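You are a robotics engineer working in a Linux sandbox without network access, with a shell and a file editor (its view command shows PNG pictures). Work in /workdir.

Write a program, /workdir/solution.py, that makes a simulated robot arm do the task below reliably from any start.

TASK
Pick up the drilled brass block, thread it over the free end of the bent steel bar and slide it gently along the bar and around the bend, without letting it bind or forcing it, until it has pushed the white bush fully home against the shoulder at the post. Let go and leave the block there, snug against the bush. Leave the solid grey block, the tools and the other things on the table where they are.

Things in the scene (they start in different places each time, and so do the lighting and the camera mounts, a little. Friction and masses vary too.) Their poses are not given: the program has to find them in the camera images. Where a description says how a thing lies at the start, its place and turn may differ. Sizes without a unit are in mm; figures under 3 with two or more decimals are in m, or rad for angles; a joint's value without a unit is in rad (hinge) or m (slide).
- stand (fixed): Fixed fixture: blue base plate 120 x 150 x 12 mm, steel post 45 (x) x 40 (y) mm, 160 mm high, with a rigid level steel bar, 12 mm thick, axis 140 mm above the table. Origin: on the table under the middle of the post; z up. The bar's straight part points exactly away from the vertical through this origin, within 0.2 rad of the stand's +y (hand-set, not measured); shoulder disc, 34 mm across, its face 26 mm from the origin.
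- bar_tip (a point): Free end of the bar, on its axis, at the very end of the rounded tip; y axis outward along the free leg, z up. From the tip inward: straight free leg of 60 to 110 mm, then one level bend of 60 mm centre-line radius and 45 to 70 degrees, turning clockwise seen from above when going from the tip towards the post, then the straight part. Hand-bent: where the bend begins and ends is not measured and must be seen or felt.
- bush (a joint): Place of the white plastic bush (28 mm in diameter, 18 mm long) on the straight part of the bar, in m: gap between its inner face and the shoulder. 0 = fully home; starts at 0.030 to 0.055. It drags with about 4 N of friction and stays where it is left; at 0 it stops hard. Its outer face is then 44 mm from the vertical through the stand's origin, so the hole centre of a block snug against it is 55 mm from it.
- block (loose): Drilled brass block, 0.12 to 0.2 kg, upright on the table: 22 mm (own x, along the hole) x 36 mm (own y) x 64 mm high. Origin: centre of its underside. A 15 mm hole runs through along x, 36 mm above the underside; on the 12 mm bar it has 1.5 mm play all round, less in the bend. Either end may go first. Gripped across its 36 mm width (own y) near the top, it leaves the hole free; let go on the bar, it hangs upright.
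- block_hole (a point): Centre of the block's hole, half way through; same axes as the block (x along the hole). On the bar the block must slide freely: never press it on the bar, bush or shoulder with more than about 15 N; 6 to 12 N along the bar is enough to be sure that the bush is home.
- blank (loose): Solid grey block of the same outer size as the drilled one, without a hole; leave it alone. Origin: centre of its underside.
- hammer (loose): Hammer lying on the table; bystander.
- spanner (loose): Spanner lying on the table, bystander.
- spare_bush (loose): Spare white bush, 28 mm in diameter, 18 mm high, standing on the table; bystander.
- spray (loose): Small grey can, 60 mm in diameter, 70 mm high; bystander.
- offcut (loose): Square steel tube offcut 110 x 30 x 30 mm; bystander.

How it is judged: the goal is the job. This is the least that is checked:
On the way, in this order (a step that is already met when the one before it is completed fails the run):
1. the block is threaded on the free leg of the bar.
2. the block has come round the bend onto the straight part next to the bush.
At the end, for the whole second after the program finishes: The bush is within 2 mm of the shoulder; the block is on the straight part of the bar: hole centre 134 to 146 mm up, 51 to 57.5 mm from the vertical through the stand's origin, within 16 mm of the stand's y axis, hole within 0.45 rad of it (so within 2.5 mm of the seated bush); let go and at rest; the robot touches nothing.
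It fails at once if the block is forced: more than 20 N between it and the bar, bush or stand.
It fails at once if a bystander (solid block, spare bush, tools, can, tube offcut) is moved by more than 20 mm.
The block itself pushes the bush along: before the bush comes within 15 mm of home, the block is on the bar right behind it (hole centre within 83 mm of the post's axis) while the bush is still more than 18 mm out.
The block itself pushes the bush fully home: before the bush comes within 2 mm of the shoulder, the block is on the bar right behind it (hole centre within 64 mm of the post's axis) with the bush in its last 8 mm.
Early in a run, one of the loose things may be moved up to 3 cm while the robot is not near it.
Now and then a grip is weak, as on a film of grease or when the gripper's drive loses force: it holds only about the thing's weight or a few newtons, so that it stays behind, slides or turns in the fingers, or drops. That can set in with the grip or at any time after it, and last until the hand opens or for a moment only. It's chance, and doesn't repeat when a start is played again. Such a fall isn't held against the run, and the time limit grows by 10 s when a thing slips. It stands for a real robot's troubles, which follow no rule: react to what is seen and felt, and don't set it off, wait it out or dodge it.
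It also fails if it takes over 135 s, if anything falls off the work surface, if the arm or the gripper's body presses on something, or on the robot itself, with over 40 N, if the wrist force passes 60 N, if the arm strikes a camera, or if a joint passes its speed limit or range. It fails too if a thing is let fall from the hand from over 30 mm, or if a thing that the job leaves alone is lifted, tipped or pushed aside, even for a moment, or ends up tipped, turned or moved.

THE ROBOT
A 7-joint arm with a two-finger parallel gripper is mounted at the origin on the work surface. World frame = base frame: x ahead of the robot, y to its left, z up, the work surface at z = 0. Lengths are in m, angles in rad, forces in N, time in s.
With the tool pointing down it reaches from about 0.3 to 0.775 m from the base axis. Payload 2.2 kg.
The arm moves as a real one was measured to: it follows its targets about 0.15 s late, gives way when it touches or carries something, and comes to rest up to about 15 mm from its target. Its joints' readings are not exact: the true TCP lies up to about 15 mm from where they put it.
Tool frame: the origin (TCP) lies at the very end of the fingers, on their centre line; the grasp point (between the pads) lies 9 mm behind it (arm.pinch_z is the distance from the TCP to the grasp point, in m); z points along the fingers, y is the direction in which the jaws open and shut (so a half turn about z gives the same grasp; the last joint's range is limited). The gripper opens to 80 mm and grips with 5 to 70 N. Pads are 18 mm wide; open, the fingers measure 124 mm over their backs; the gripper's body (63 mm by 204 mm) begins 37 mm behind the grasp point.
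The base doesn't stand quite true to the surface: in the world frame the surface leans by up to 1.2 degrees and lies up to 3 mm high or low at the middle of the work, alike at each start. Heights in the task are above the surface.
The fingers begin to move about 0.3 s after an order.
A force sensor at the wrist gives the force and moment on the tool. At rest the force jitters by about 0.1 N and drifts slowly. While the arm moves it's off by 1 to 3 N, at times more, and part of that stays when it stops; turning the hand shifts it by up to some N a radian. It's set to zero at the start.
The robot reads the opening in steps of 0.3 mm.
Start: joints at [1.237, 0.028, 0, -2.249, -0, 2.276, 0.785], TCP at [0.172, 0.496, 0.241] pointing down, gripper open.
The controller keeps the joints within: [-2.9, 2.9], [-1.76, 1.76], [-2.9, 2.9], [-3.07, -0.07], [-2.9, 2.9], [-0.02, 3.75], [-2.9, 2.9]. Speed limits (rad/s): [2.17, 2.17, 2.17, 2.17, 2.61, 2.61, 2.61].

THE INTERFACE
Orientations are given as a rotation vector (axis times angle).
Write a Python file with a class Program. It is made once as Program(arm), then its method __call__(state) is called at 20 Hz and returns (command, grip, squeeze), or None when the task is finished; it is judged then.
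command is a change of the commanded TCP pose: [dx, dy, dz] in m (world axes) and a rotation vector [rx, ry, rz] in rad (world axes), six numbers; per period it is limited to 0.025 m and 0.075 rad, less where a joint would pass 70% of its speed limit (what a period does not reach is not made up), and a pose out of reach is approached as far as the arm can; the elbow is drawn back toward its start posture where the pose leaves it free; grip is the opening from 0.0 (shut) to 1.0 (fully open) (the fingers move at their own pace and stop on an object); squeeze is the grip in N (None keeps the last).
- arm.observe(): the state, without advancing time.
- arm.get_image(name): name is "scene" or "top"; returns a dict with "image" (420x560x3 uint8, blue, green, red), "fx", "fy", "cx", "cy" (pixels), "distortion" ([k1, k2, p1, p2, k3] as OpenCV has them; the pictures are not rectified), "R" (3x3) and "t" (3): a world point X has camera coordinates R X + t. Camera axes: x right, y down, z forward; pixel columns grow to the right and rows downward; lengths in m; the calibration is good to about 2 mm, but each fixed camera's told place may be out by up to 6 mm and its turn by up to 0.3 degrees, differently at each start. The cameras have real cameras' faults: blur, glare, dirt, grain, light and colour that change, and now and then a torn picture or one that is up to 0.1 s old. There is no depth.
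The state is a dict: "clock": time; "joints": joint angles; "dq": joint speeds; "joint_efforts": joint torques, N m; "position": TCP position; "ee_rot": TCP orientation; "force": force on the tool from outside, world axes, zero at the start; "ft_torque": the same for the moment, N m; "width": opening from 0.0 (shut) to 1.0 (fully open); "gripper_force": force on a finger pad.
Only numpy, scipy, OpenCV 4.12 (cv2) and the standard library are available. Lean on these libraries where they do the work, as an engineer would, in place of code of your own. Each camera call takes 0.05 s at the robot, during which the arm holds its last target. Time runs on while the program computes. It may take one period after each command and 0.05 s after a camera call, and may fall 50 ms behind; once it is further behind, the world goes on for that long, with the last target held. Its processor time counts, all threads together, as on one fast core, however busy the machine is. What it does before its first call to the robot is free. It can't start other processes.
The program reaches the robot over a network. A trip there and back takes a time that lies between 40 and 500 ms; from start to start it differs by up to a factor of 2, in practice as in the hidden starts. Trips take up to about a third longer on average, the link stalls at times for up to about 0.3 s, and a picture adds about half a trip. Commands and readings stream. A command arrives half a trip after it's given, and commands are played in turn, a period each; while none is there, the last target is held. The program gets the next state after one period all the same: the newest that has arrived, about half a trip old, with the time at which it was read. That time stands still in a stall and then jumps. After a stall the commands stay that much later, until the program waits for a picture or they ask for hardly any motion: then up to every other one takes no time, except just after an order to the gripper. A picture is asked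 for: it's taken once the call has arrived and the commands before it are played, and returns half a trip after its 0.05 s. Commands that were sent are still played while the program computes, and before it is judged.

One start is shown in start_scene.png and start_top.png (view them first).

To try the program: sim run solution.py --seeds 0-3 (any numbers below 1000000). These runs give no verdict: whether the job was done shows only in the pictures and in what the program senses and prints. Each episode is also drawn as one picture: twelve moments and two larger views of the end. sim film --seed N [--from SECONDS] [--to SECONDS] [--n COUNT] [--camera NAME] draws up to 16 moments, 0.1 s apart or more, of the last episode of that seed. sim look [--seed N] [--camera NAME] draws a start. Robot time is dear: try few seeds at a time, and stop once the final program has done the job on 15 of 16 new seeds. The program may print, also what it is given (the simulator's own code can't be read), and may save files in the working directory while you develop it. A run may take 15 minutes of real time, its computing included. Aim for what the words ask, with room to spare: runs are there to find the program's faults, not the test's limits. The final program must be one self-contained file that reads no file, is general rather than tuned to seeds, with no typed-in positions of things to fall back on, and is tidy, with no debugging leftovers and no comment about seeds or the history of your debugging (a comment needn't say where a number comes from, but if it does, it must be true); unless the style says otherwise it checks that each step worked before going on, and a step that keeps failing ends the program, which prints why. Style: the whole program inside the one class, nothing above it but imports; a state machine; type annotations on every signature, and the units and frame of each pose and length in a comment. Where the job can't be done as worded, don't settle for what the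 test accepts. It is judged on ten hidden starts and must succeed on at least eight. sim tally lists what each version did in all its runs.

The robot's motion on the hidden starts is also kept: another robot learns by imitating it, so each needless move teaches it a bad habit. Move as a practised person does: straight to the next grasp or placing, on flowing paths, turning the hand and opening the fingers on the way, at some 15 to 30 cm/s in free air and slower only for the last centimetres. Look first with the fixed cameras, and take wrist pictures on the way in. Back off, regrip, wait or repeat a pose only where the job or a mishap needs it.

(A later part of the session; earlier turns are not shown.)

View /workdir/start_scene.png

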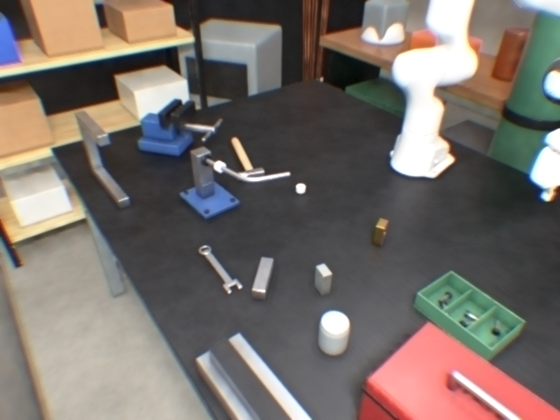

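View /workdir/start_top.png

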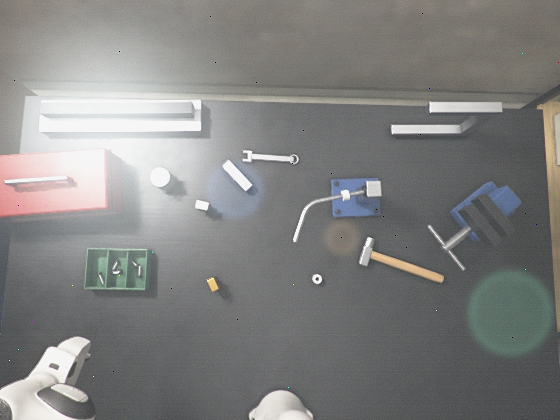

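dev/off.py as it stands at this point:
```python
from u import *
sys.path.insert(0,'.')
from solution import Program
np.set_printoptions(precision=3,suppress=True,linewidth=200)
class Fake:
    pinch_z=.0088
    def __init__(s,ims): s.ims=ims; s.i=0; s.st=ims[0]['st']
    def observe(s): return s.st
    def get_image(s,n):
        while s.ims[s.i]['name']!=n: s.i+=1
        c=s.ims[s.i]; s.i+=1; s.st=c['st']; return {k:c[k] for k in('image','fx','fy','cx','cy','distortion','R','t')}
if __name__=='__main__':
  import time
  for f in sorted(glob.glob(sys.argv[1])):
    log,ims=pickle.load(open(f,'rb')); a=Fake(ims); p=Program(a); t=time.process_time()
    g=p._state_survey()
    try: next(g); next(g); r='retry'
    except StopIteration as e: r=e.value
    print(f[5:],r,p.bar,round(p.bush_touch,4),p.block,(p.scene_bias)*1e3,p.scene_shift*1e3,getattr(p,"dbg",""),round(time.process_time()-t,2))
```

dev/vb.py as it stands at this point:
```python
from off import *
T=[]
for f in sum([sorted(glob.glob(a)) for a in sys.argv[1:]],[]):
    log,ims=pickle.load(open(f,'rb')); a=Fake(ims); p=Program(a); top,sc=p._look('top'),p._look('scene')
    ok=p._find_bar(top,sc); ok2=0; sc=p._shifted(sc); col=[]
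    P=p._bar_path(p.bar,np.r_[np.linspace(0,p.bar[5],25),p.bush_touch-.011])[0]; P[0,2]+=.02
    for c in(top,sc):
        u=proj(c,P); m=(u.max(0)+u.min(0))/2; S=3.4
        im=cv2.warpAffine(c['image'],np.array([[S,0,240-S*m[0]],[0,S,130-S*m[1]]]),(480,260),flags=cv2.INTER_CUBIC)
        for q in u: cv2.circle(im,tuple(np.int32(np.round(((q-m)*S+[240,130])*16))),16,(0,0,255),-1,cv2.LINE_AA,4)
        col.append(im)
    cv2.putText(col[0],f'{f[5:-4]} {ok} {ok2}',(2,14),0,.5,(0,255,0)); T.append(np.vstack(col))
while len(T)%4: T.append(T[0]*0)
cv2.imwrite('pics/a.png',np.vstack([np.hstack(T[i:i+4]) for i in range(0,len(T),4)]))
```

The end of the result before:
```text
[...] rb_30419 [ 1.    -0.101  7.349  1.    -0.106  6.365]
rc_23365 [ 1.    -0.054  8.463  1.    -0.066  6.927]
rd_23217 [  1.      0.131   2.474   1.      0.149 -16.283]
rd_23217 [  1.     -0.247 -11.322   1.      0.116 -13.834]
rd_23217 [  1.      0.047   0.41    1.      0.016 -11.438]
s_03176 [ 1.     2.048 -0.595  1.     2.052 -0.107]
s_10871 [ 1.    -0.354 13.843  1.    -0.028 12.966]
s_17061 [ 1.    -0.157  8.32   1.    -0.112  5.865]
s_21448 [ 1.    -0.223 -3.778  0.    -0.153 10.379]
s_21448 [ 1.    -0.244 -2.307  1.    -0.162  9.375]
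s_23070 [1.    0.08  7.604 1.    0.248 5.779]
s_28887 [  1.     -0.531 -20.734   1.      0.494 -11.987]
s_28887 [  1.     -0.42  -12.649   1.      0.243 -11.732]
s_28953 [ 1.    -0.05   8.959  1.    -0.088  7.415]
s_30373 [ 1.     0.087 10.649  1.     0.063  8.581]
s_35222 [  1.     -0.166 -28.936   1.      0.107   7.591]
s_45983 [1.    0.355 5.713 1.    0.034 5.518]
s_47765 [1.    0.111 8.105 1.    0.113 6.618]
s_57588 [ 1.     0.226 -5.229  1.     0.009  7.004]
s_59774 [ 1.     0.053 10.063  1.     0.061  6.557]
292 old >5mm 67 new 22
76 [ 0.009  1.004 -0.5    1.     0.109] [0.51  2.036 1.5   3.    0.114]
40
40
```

```bash
cd /workdir && python3 dev/off.py 'data/n_*.pkl' | cut -c1-170; python3 dev/vb.py $(ls data/n_* | head -16); cp pics/a.png pics/a1.png; python3 dev/vb.py $(ls data/n_* | sed -n 17,28p); cp pics/a.png pics/a2.png;  python3 dev/vb.py $(ls data/n_* | sed -n 29,40p); cp pics/a.png pics/a3.png; cat dev/vi.py | head -30
```

View /workdir/pics/a1.png

View /workdir/pics/a2.png

View /workdir/pics/a3.png

```text
n_05614.pkl hover [ 0.676 -0.074  1.725  0.136  0.821  0.284] 0.1023 [0.507 0.358 0.71 ] [ 2.533  5.898 -0.037] [8.494 1.213 0.   ]  0.29
n_10529.pkl hover [ 0.56  -0.333  1.55   0.138  1.054  0.259] 0.1066 [0.411 0.349 0.692] [3.305 6.278 0.06 ] [-0.745  0.745  0.   ]  0.35
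n_11417.pkl hover [ 0.553 -0.229  1.619  0.155  0.864  0.302] 0.0935 [ 0.579  0.191 -0.109] [-0.371  5.319  0.02 ] [-6.932 -8.319  0.   ]  0.28
n_13947.pkl hover [ 0.693 -0.087  1.402  0.147  1.016  0.312] 0.0865 [0.576 0.358 0.172] [0.169 4.619 0.018] [-4.133 -1.771  0.   ]  0.3
n_15868.pkl hover [ 0.658 -0.147  1.477  0.148  0.918  0.288] 0.1094 [0.389 0.271 2.43 ] [-0.82   4.626 -0.042] [3.116 2.493 0.   ]  0.26
n_18301.pkl hover [ 0.614 -0.183  1.422  0.155  1.185  0.302] 0.0921 [0.646 0.282 1.078] [2.323 4.312 0.025] [-4.51  -1.933  0.   ]  0.31
n_18412.pkl hover [ 0.655 -0.131  1.464  0.141  0.915  0.262] 0.1078 [0.468 0.281 1.507] [ 0.967 -1.002 -0.004] [-6.257  0.     0.   ]  0.37
n_19629.pkl hover [ 0.702 -0.152  1.671  0.149  1.172  0.324] 0.0873 [0.603 0.323 1.285] [2.846 0.384 0.053] [4.444 5.078 0.   ]  0.27
n_21737.pkl hover [ 0.619 -0.152  1.657  0.134  1.169  0.283] 0.09 [0.487 0.172 1.852] [-1.436  2.089 -0.055] [ 0.654 -7.852  0.   ]  0.26
n_23913.pkl hover [ 0.573 -0.262  1.61   0.151  1.194  0.33 ] 0.0917 [0.458 0.18  0.874] [ 1.731  3.883 -0.034] [1.413 5.652 0.   ]  0.25
n_24177.pkl hover [ 0.55  -0.143  1.642  0.132  1.078  0.301] 0.0976 [0.601 0.368 1.947] [ 4.437  7.084 -0.013] [0.    5.998 0.   ]  0.27
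n_24184.pkl hover [ 0.661 -0.187  1.579  0.136  0.995  0.268] 0.1027 [0.625 0.263 2.406] [ 2.768  4.519 -0.098] [-1.947 -0.649  0.   ]  0.26
n_24408.pkl hover [ 0.576 -0.186  1.524  0.136  1.155  0.294] 0.0973 [0.576 0.207 0.65 ] [4.125 5.589 0.027] [-2.026 -5.404  0.   ]  0.29
n_28412.pkl hover [ 0.657 -0.097  1.608  0.138  1.093  0.267] 0.0848 [0.63  0.267 1.855] [0. 0. 0.] [ -1.887 -12.578   0.   ]  0.29
n_30073.pkl hover [ 0.628 -0.167  1.773  0.15   0.793  0.262] 0.0848 [0.563 0.354 0.05 ] [5.945 8.363 0.012] [5.983 6.648 0.   ]  0.27
n_30251.pkl hover [ 0.63  -0.254  1.735  0.14   0.965  0.274] 0.0875 [0.372 0.329 0.916] [1.666 4.005 0.007] [3.514 0.703 0.   ]  0.28
n_33465.pkl hover [ 0.606 -0.139  1.713  0.147  1.19   0.3  ] 0.0983 [0.592 0.177 0.443] [4.845 3.899 0.006] [1.291 0.    0.   ]  0.29
n_34105.pkl hover [ 0.6   -0.302  1.692  0.134  0.857  0.252] 0.0848 [ 0.648  0.248 -0.213] [3.044 2.886 0.012] [2.193 1.462 0.   ]  0.26
n_34991.pkl hover [ 0.585 -0.193  1.458  0.136  1.096  0.294] 0.1059 [0.593 0.354 2.996] [ 4.461  8.209 -4.564] [5.95  0.661 0.   ]  0.33
n_37732.pkl hover [ 0.637 -0.136  1.488  0.148  1.018  0.278] 0.0954 [0.676 0.187 1.927] [2.875 2.33  0.022] [-0.628 -9.424  0.   ]  0.27
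n_38056.pkl hover [ 0.587 -0.324  1.47   0.132  1.125  0.301] 0.1032 [0.383 0.221 1.347] [-1.899 -1.504  0.019] [-4.308  9.334  0.   ]  0.25
n_39636.pkl hover [ 0.571 -0.267  1.592  0.15   1.041  0.295] 0.0928 [0.591 0.212 1.429] [1.41  2.098 0.03 ] [-2.156 -2.156  0.   ]  0.27
n_39895.pkl hover [ 0.617 -0.263  1.687  0.143  1.11   0.309] 0.0873 [0.564 0.173 3.178] [ 0.659 -0.034 -0.033] [5.613 1.403 0.   ]  0.24
n_40339.pkl hover [ 0.578 -0.15   1.451  0.153  0.814  0.311] 0.0893 [0.465 0.325 0.871] [ 0.463  2.663 -0.03 ] [ 0.651 -1.953  0.   ]  0.27
n_40574.pkl hover [ 0.58  -0.099  1.785  0.148  1.045  0.311] 0.1061 [0.595 0.252 0.634] [2.166 7.073 0.018] [-5.927 -5.268  0.   ]  0.25
n_40789.pkl hover [ 0.652 -0.131  1.491  0.141  1.09   0.297] 0.1038 [ 0.53   0.191 -0.413] [ 2.842  5.684 -0.268] [-5.579 -8.059  0.   ]  0.28
n_41312.pkl hover [ 0.545 -0.284  1.495  0.136  0.871  0.297] 0.0944 [0.538 0.416 1.988] [ 3.791 10.567 -0.086] [ 6.561 -6.561  0.   ]  0.28
n_41314.pkl hover [ 0.649 -0.271  1.473  0.138  1.227  0.297] 0.0853 [0.616 0.212 2.951] [ 5.46   7.206 -0.136] [7.639 2.083 0.   ]  0.27
n_42065.pkl hover [ 0.576 -0.134  1.438  0.149  1.207  0.311] 0.0869 [0.387 0.259 1.635] [-1.81   5.508  0.091] [1.306 1.306 0.   ]  0.25
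n_42513.pkl hover [ 0.637 -0.137  1.425  0.136  0.905  0.263] 0.1066 [0.554 0.147 1.023] [-1.502 -1.699  0.021] [-0.63   4.413  0.   ]  0.3
n_43083.pkl hover [ 0.594 -0.261  1.797  0.149  1.114  0.279] 0.093 [0.522 0.362 1.09 ] [4.661 3.807 0.065] [1.42 5.68 0.  ]  0.27
n_45659.pkl hover [ 0.614 -0.151  1.459  0.131  0.959  0.271] 0.0936 [0.636 0.211 0.344] [2.111 6.252 0.005] [-1.302  8.464  0.   ]  0.26
n_53757.pkl hover [ 0.693 -0.08   1.498  0.137  1.067  0.283] 0.0957 [0.443 0.271 1.267] [4.159 5.751 0.094] [  2.428 -11.531   0.   ]  0.29
n_54993.pkl hover [ 0.579 -0.148  1.802  0.155  0.793  0.309] 0.0846 [0.455 0.217 2.501] [ 3.26   2.884 -0.147] [-4.056 -1.352  0.   ]  0.27
n_56644.pkl hover [ 0.585 -0.209  1.476  0.155  0.775  0.268] 0.093 [0.574 0.236 1.365] [0.724 2.238 0.028] [-8.888 -6.153  0.   ]  0.26
n_58405.pkl hover [ 0.615 -0.321  1.646  0.155  1.09   0.305] 0.0971 [0.375 0.271 1.349] [-1.726  1.915  0.06 ] [-5.076  2.901  0.   ]  0.25
n_62800.pkl hover [ 0.655 -0.163  1.517  0.147  0.992  0.314] 0.1019 [0.612 0.264 1.182] [ 3.168  3.267 -0.014] [-1.946  1.297  0.   ]  0.29
n_63950.pkl hover [ 0.682 -0.173  1.49   0.146  0.806  0.283] 0.092 [0.627 0.278 2.266] [6.021 5.375 0.004] [-2.509 -5.018  0.   ]  0.27
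n_70997.pkl hover [ 0.562 -0.249  1.576  0.153  1.149  0.284] 0.1083 [0.583 0.279 0.498] [0.726 5.163 0.035] [ 1.403 -4.909  0.   ]  0.26
n_73261.pkl hover [ 0.572 -0.261  1.501  0.131  1.157  0.288] 0.0895 [0.558 0.287 0.76 ] [-1.734  1.275  0.043] [-1.42  0.71  0.  ]  0.26
from off import *
rows=[]
for f in sum([sorted(glob.glob(a)) for a in sys.argv[1:]],[]):
    log,ims=pickle.load(open(f,'rb')); r=[]
    for c in [c for c in ims if c['name']=='scene'][1:]:
        a=Fake([c]); p=Program(a)
        for k,v in c['snap'].items(): setattr(p,k,v)
        p._read(c['st']); sc=p._look('scene')
        if c['state']=='hover': ctr,R=p._resting(p.block+p.scene_bias)
        elif c['state']=='aim': R=p.turn.as_matrix(); ctr=p.tcp+R@(p.hole+[0,0,.004])
        else: ctr,h=p._bar_path(p.bar,.055); ctr=ctr-[0,0,.0055]; R=Ro.from_euler('z',h).as_matrix()
        u=proj(sc,ctr); S=5
        g=np.clip(255*(c['image']/255.)**.6,0,255).astype(np.uint8)
        im=cv2.warpAffine(g,np.array([[S,0,150-S*u[0]],[0,S,150-S*u[1]]]),(300,300),flags=cv2.INTER_CUBIC)
        for q in proj(sc,ctr+(np.array(np.meshgrid(*[[-.5,.5]]*3)).reshape(3,-1).T*p.BLOCK)@R.T): cv2.circle(im,tuple(np.int32(np.round((q-u)*S+150))),2,(255,0,255),-1)
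        cv2.putText(im,f[6:-4]+c['state'],(2,14),0,.5,(0,255,0)); r.append(im)
    rows+=r
while len(rows)%6: rows.append(rows[0]*0)
cv2.imwrite('pics/a.png',np.vstack([np.hstack(rows[i:i+6]) for i in range(0,len(rows),6)]))
```

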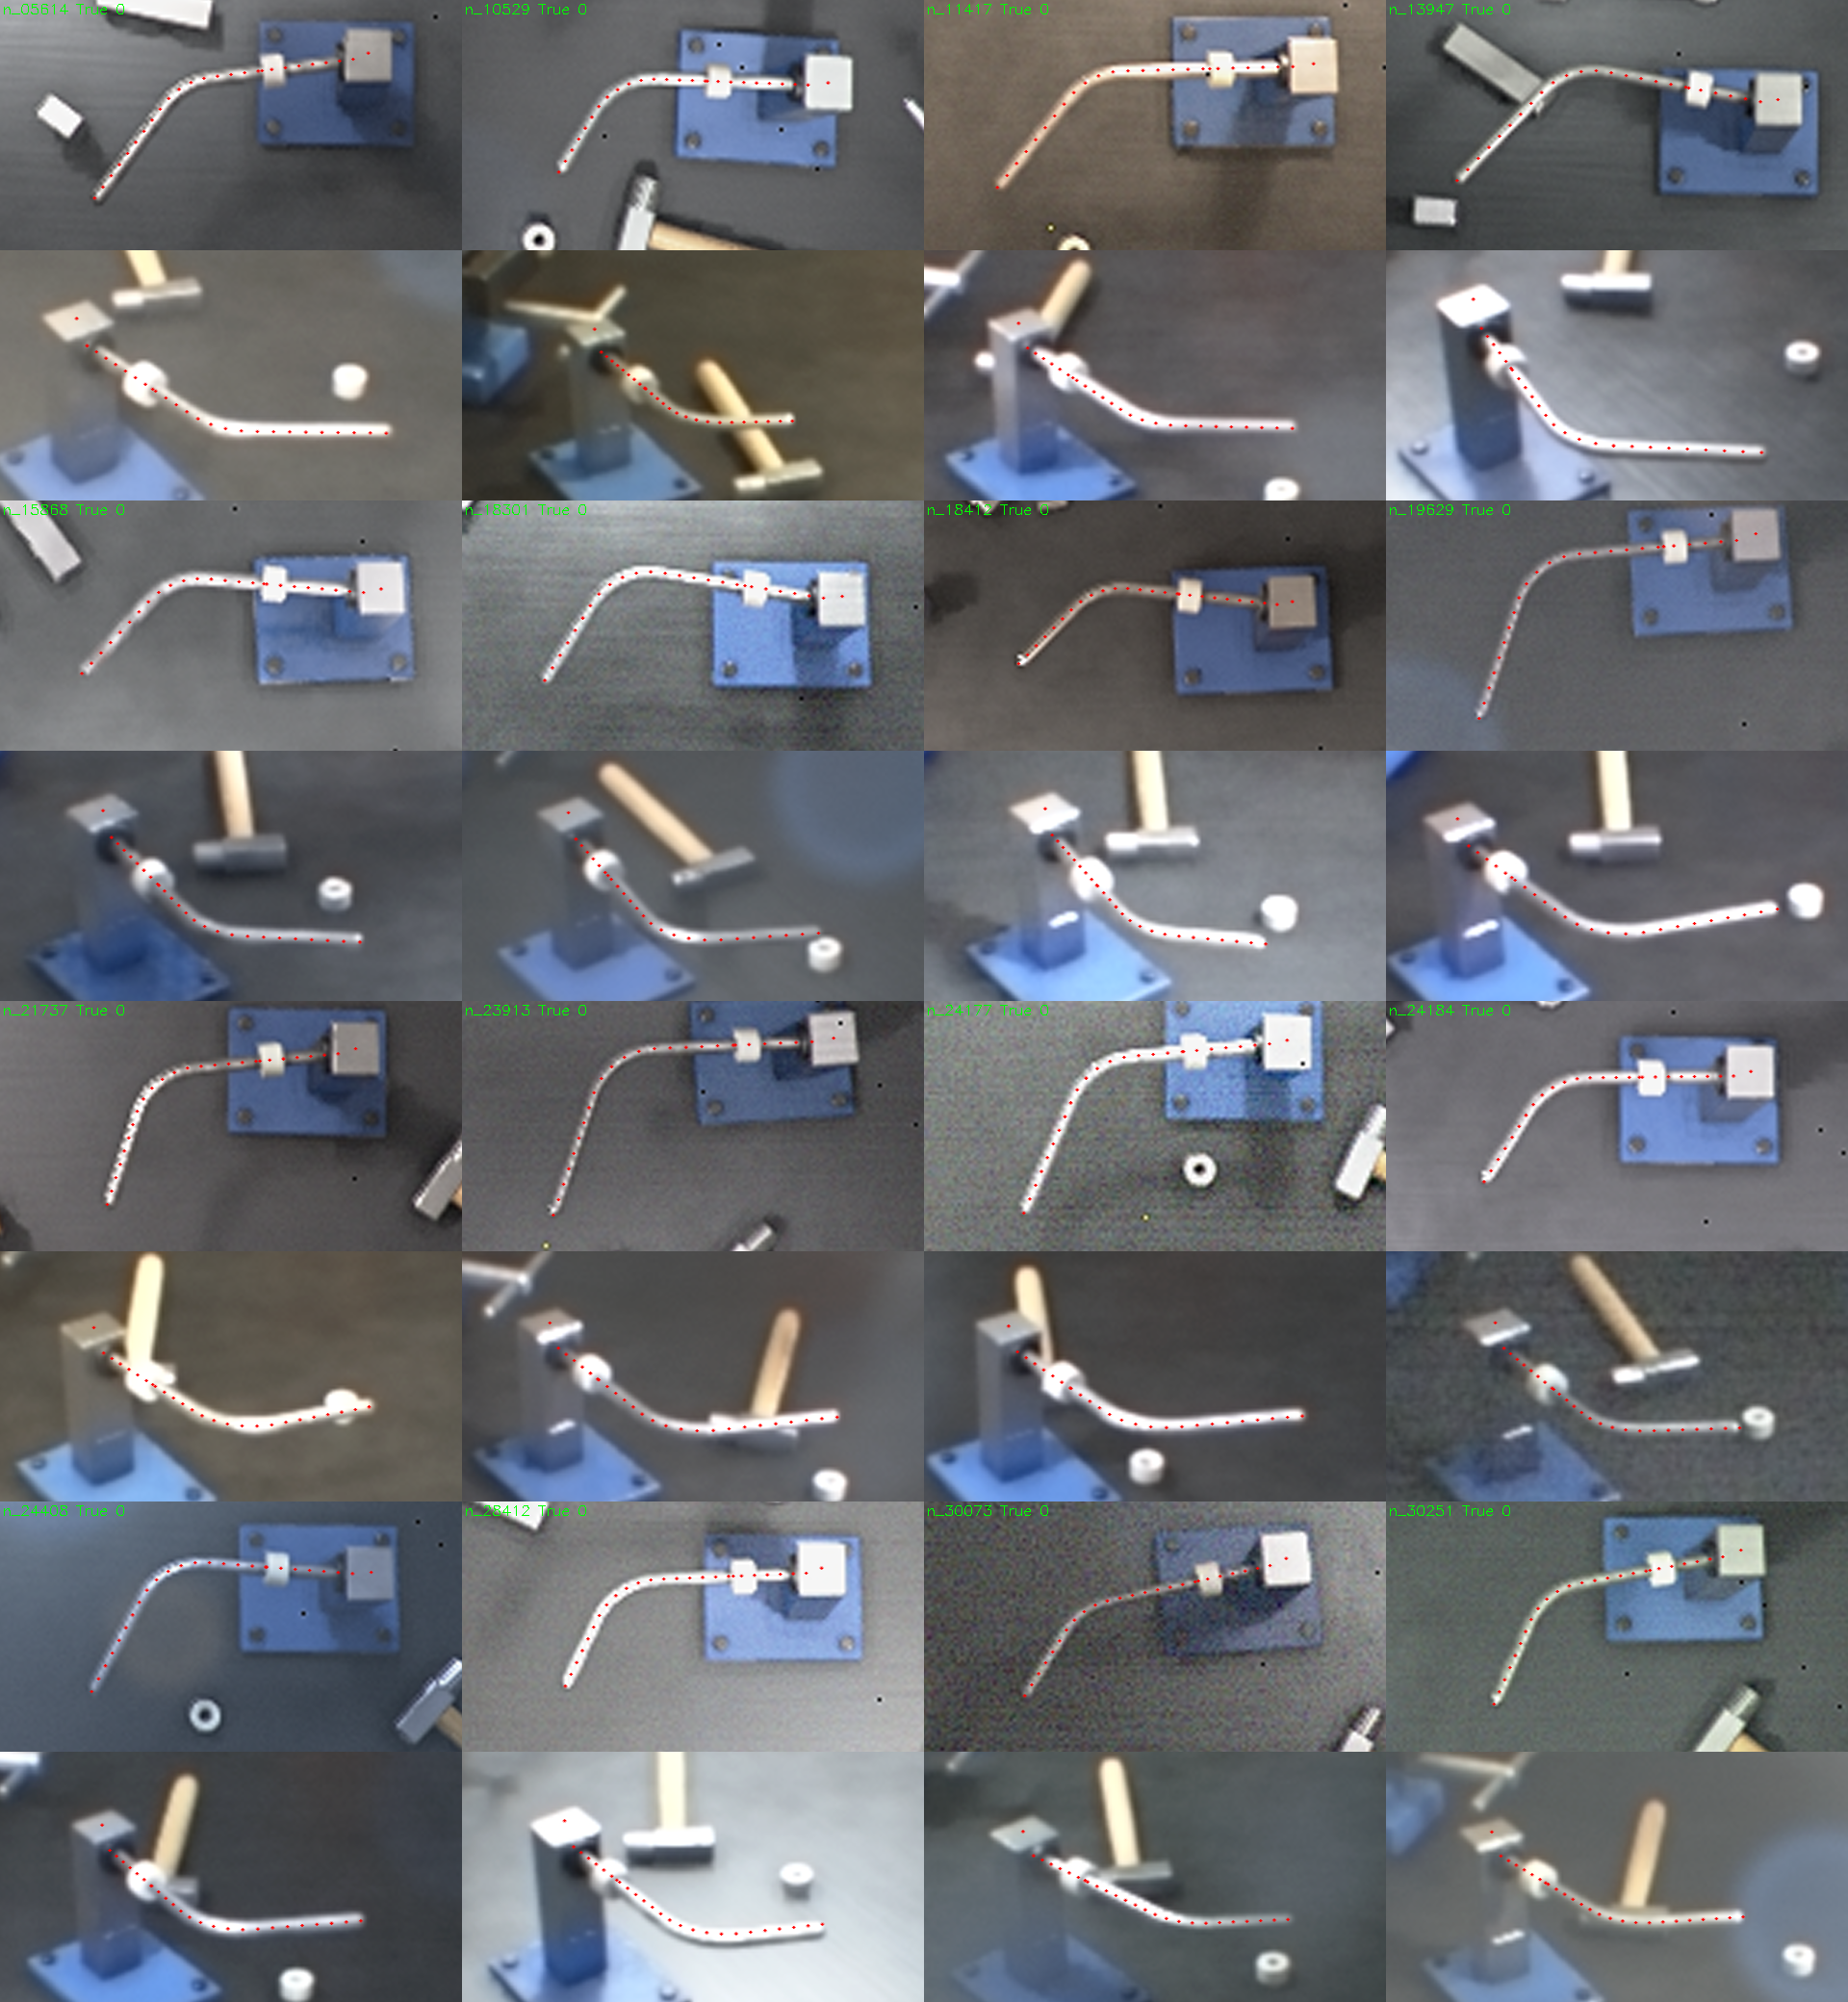

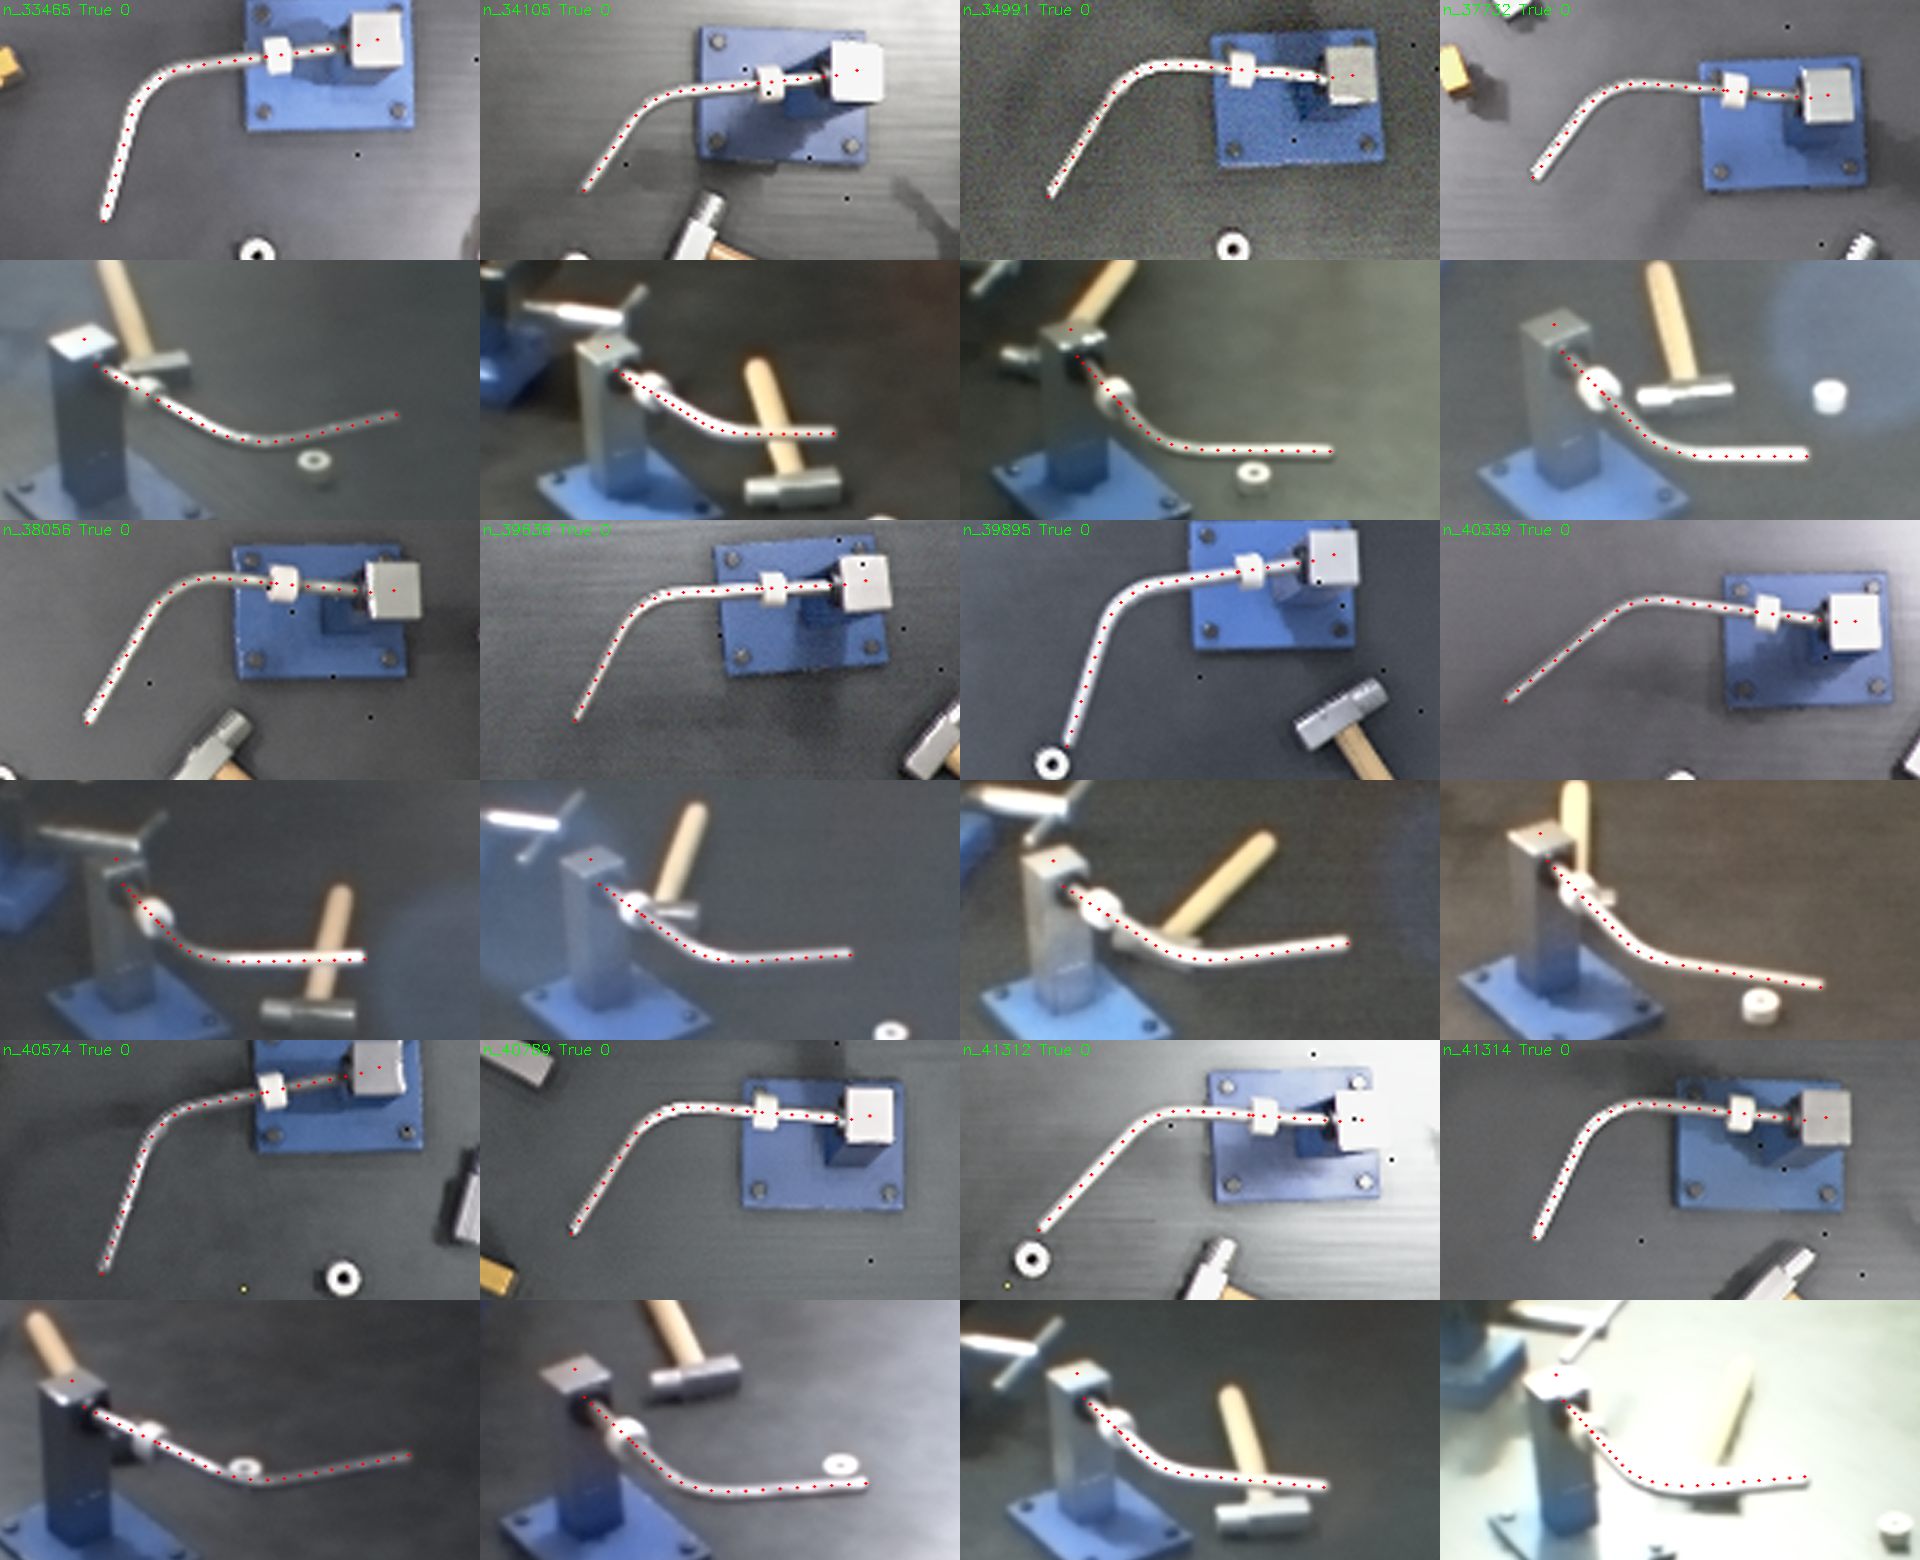

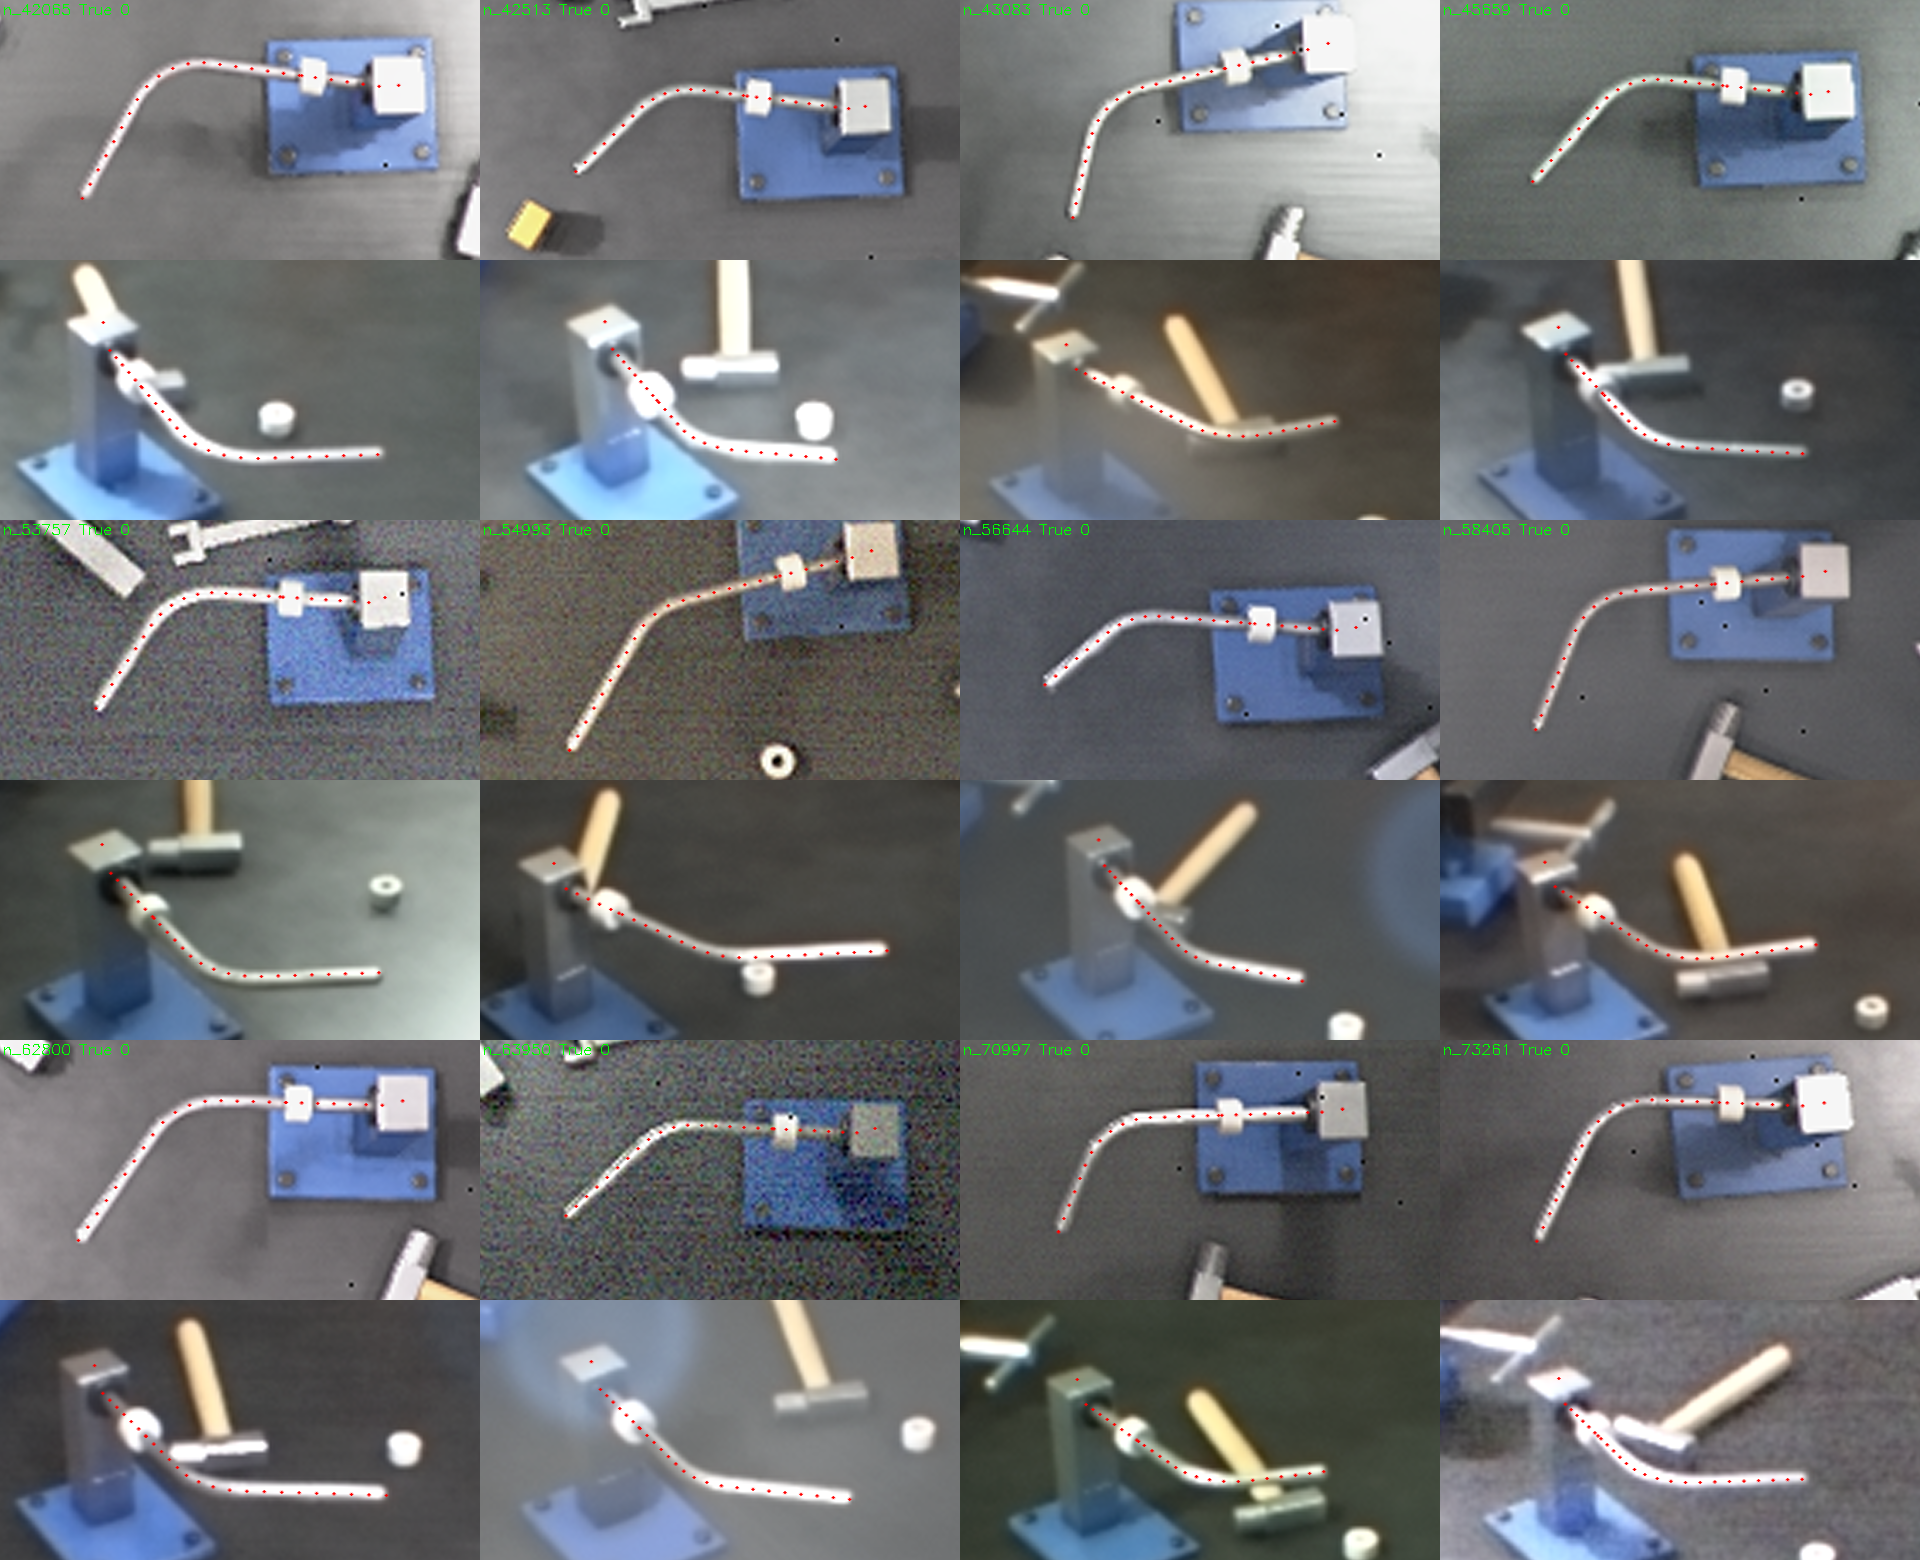

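```bash
cd /workdir && cat > dev/t11.py <<'EOF'
from off import *
T=[]
for f in sys.argv[1:]:
    log,ims=pickle.load(open(f,'rb')); a=Fake(ims); p=Program(a); top,sc=p._look('top'),p._look('scene'); p._find_bar(top,sc); sc=p._shifted(sc); p._locate_block(top,sc)
    near=p.block; region=p._silhouette(sc,[(*p._resting(near),p.BLOCK+[.1,.1,0])],0); spots=p._brass_spots(sc,region&~p._hand_mask(sc))
    u=p._project(sc,p._resting(near)[0]); print(f,u,spots)
    if spots:
        places=[near]+[np.r_[p._unproject(sc,spots[0],h)[0,:2],near[2]] for h in np.linspace(.03,.065,6)]
        r=p._fit_block(sc,[(q,2) for q in places],turning=False); print((r[0]-near)*1e3,r[2])
    r=p._fit_block(sc,[(near,2)],turning=False); print('from near',(r[0]-near)*1e3,r[2])
    M=np.array([[4,0,200-4*u[0]],[0,4,200-4*u[1]]]); g=lambda x:cv2.cvtColor(np.uint8((x*3+60).clip(0,255)),cv2.COLOR_GRAY2BGR)
    T.append(np.hstack([cv2.warpAffine(x,M,(400,400),flags=cv2.INTER_CUBIC) for x in(sc['image'],g(sc['yellow']),g(sc['brass']))]))
cv2.imwrite('pics/a.png',np.vstack(T))
EOF
python3 dev/t11.py data/n_28412.pkl data/n_34991.pkl data/n_41314.pkl
```

View /workdir/pics/a.png

```text
data/n_28412.pkl [326.    285.461] [array([323.196, 286.691])]
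[22.348 26.024  0.093] 0.14222636609248018
from near [8.709 7.827 0.302] 0.21913763298464586
data/n_34991.pkl [364.128 307.521] [array([363.365, 306.007]), array([363.363, 306.04 ])]
[ 4.461  8.209 -4.564] 0.29745916570595654
from near [ 4.319  7.991 -0.055] 0.2984431692939004
data/n_41314.pkl [316.667 277.516] [array([316.414, 278.55 ])]
[ 5.46   7.206 -0.136] 0.22736649635082085
from near [ 6.159  8.382 -0.061] 0.2622891701232541
```

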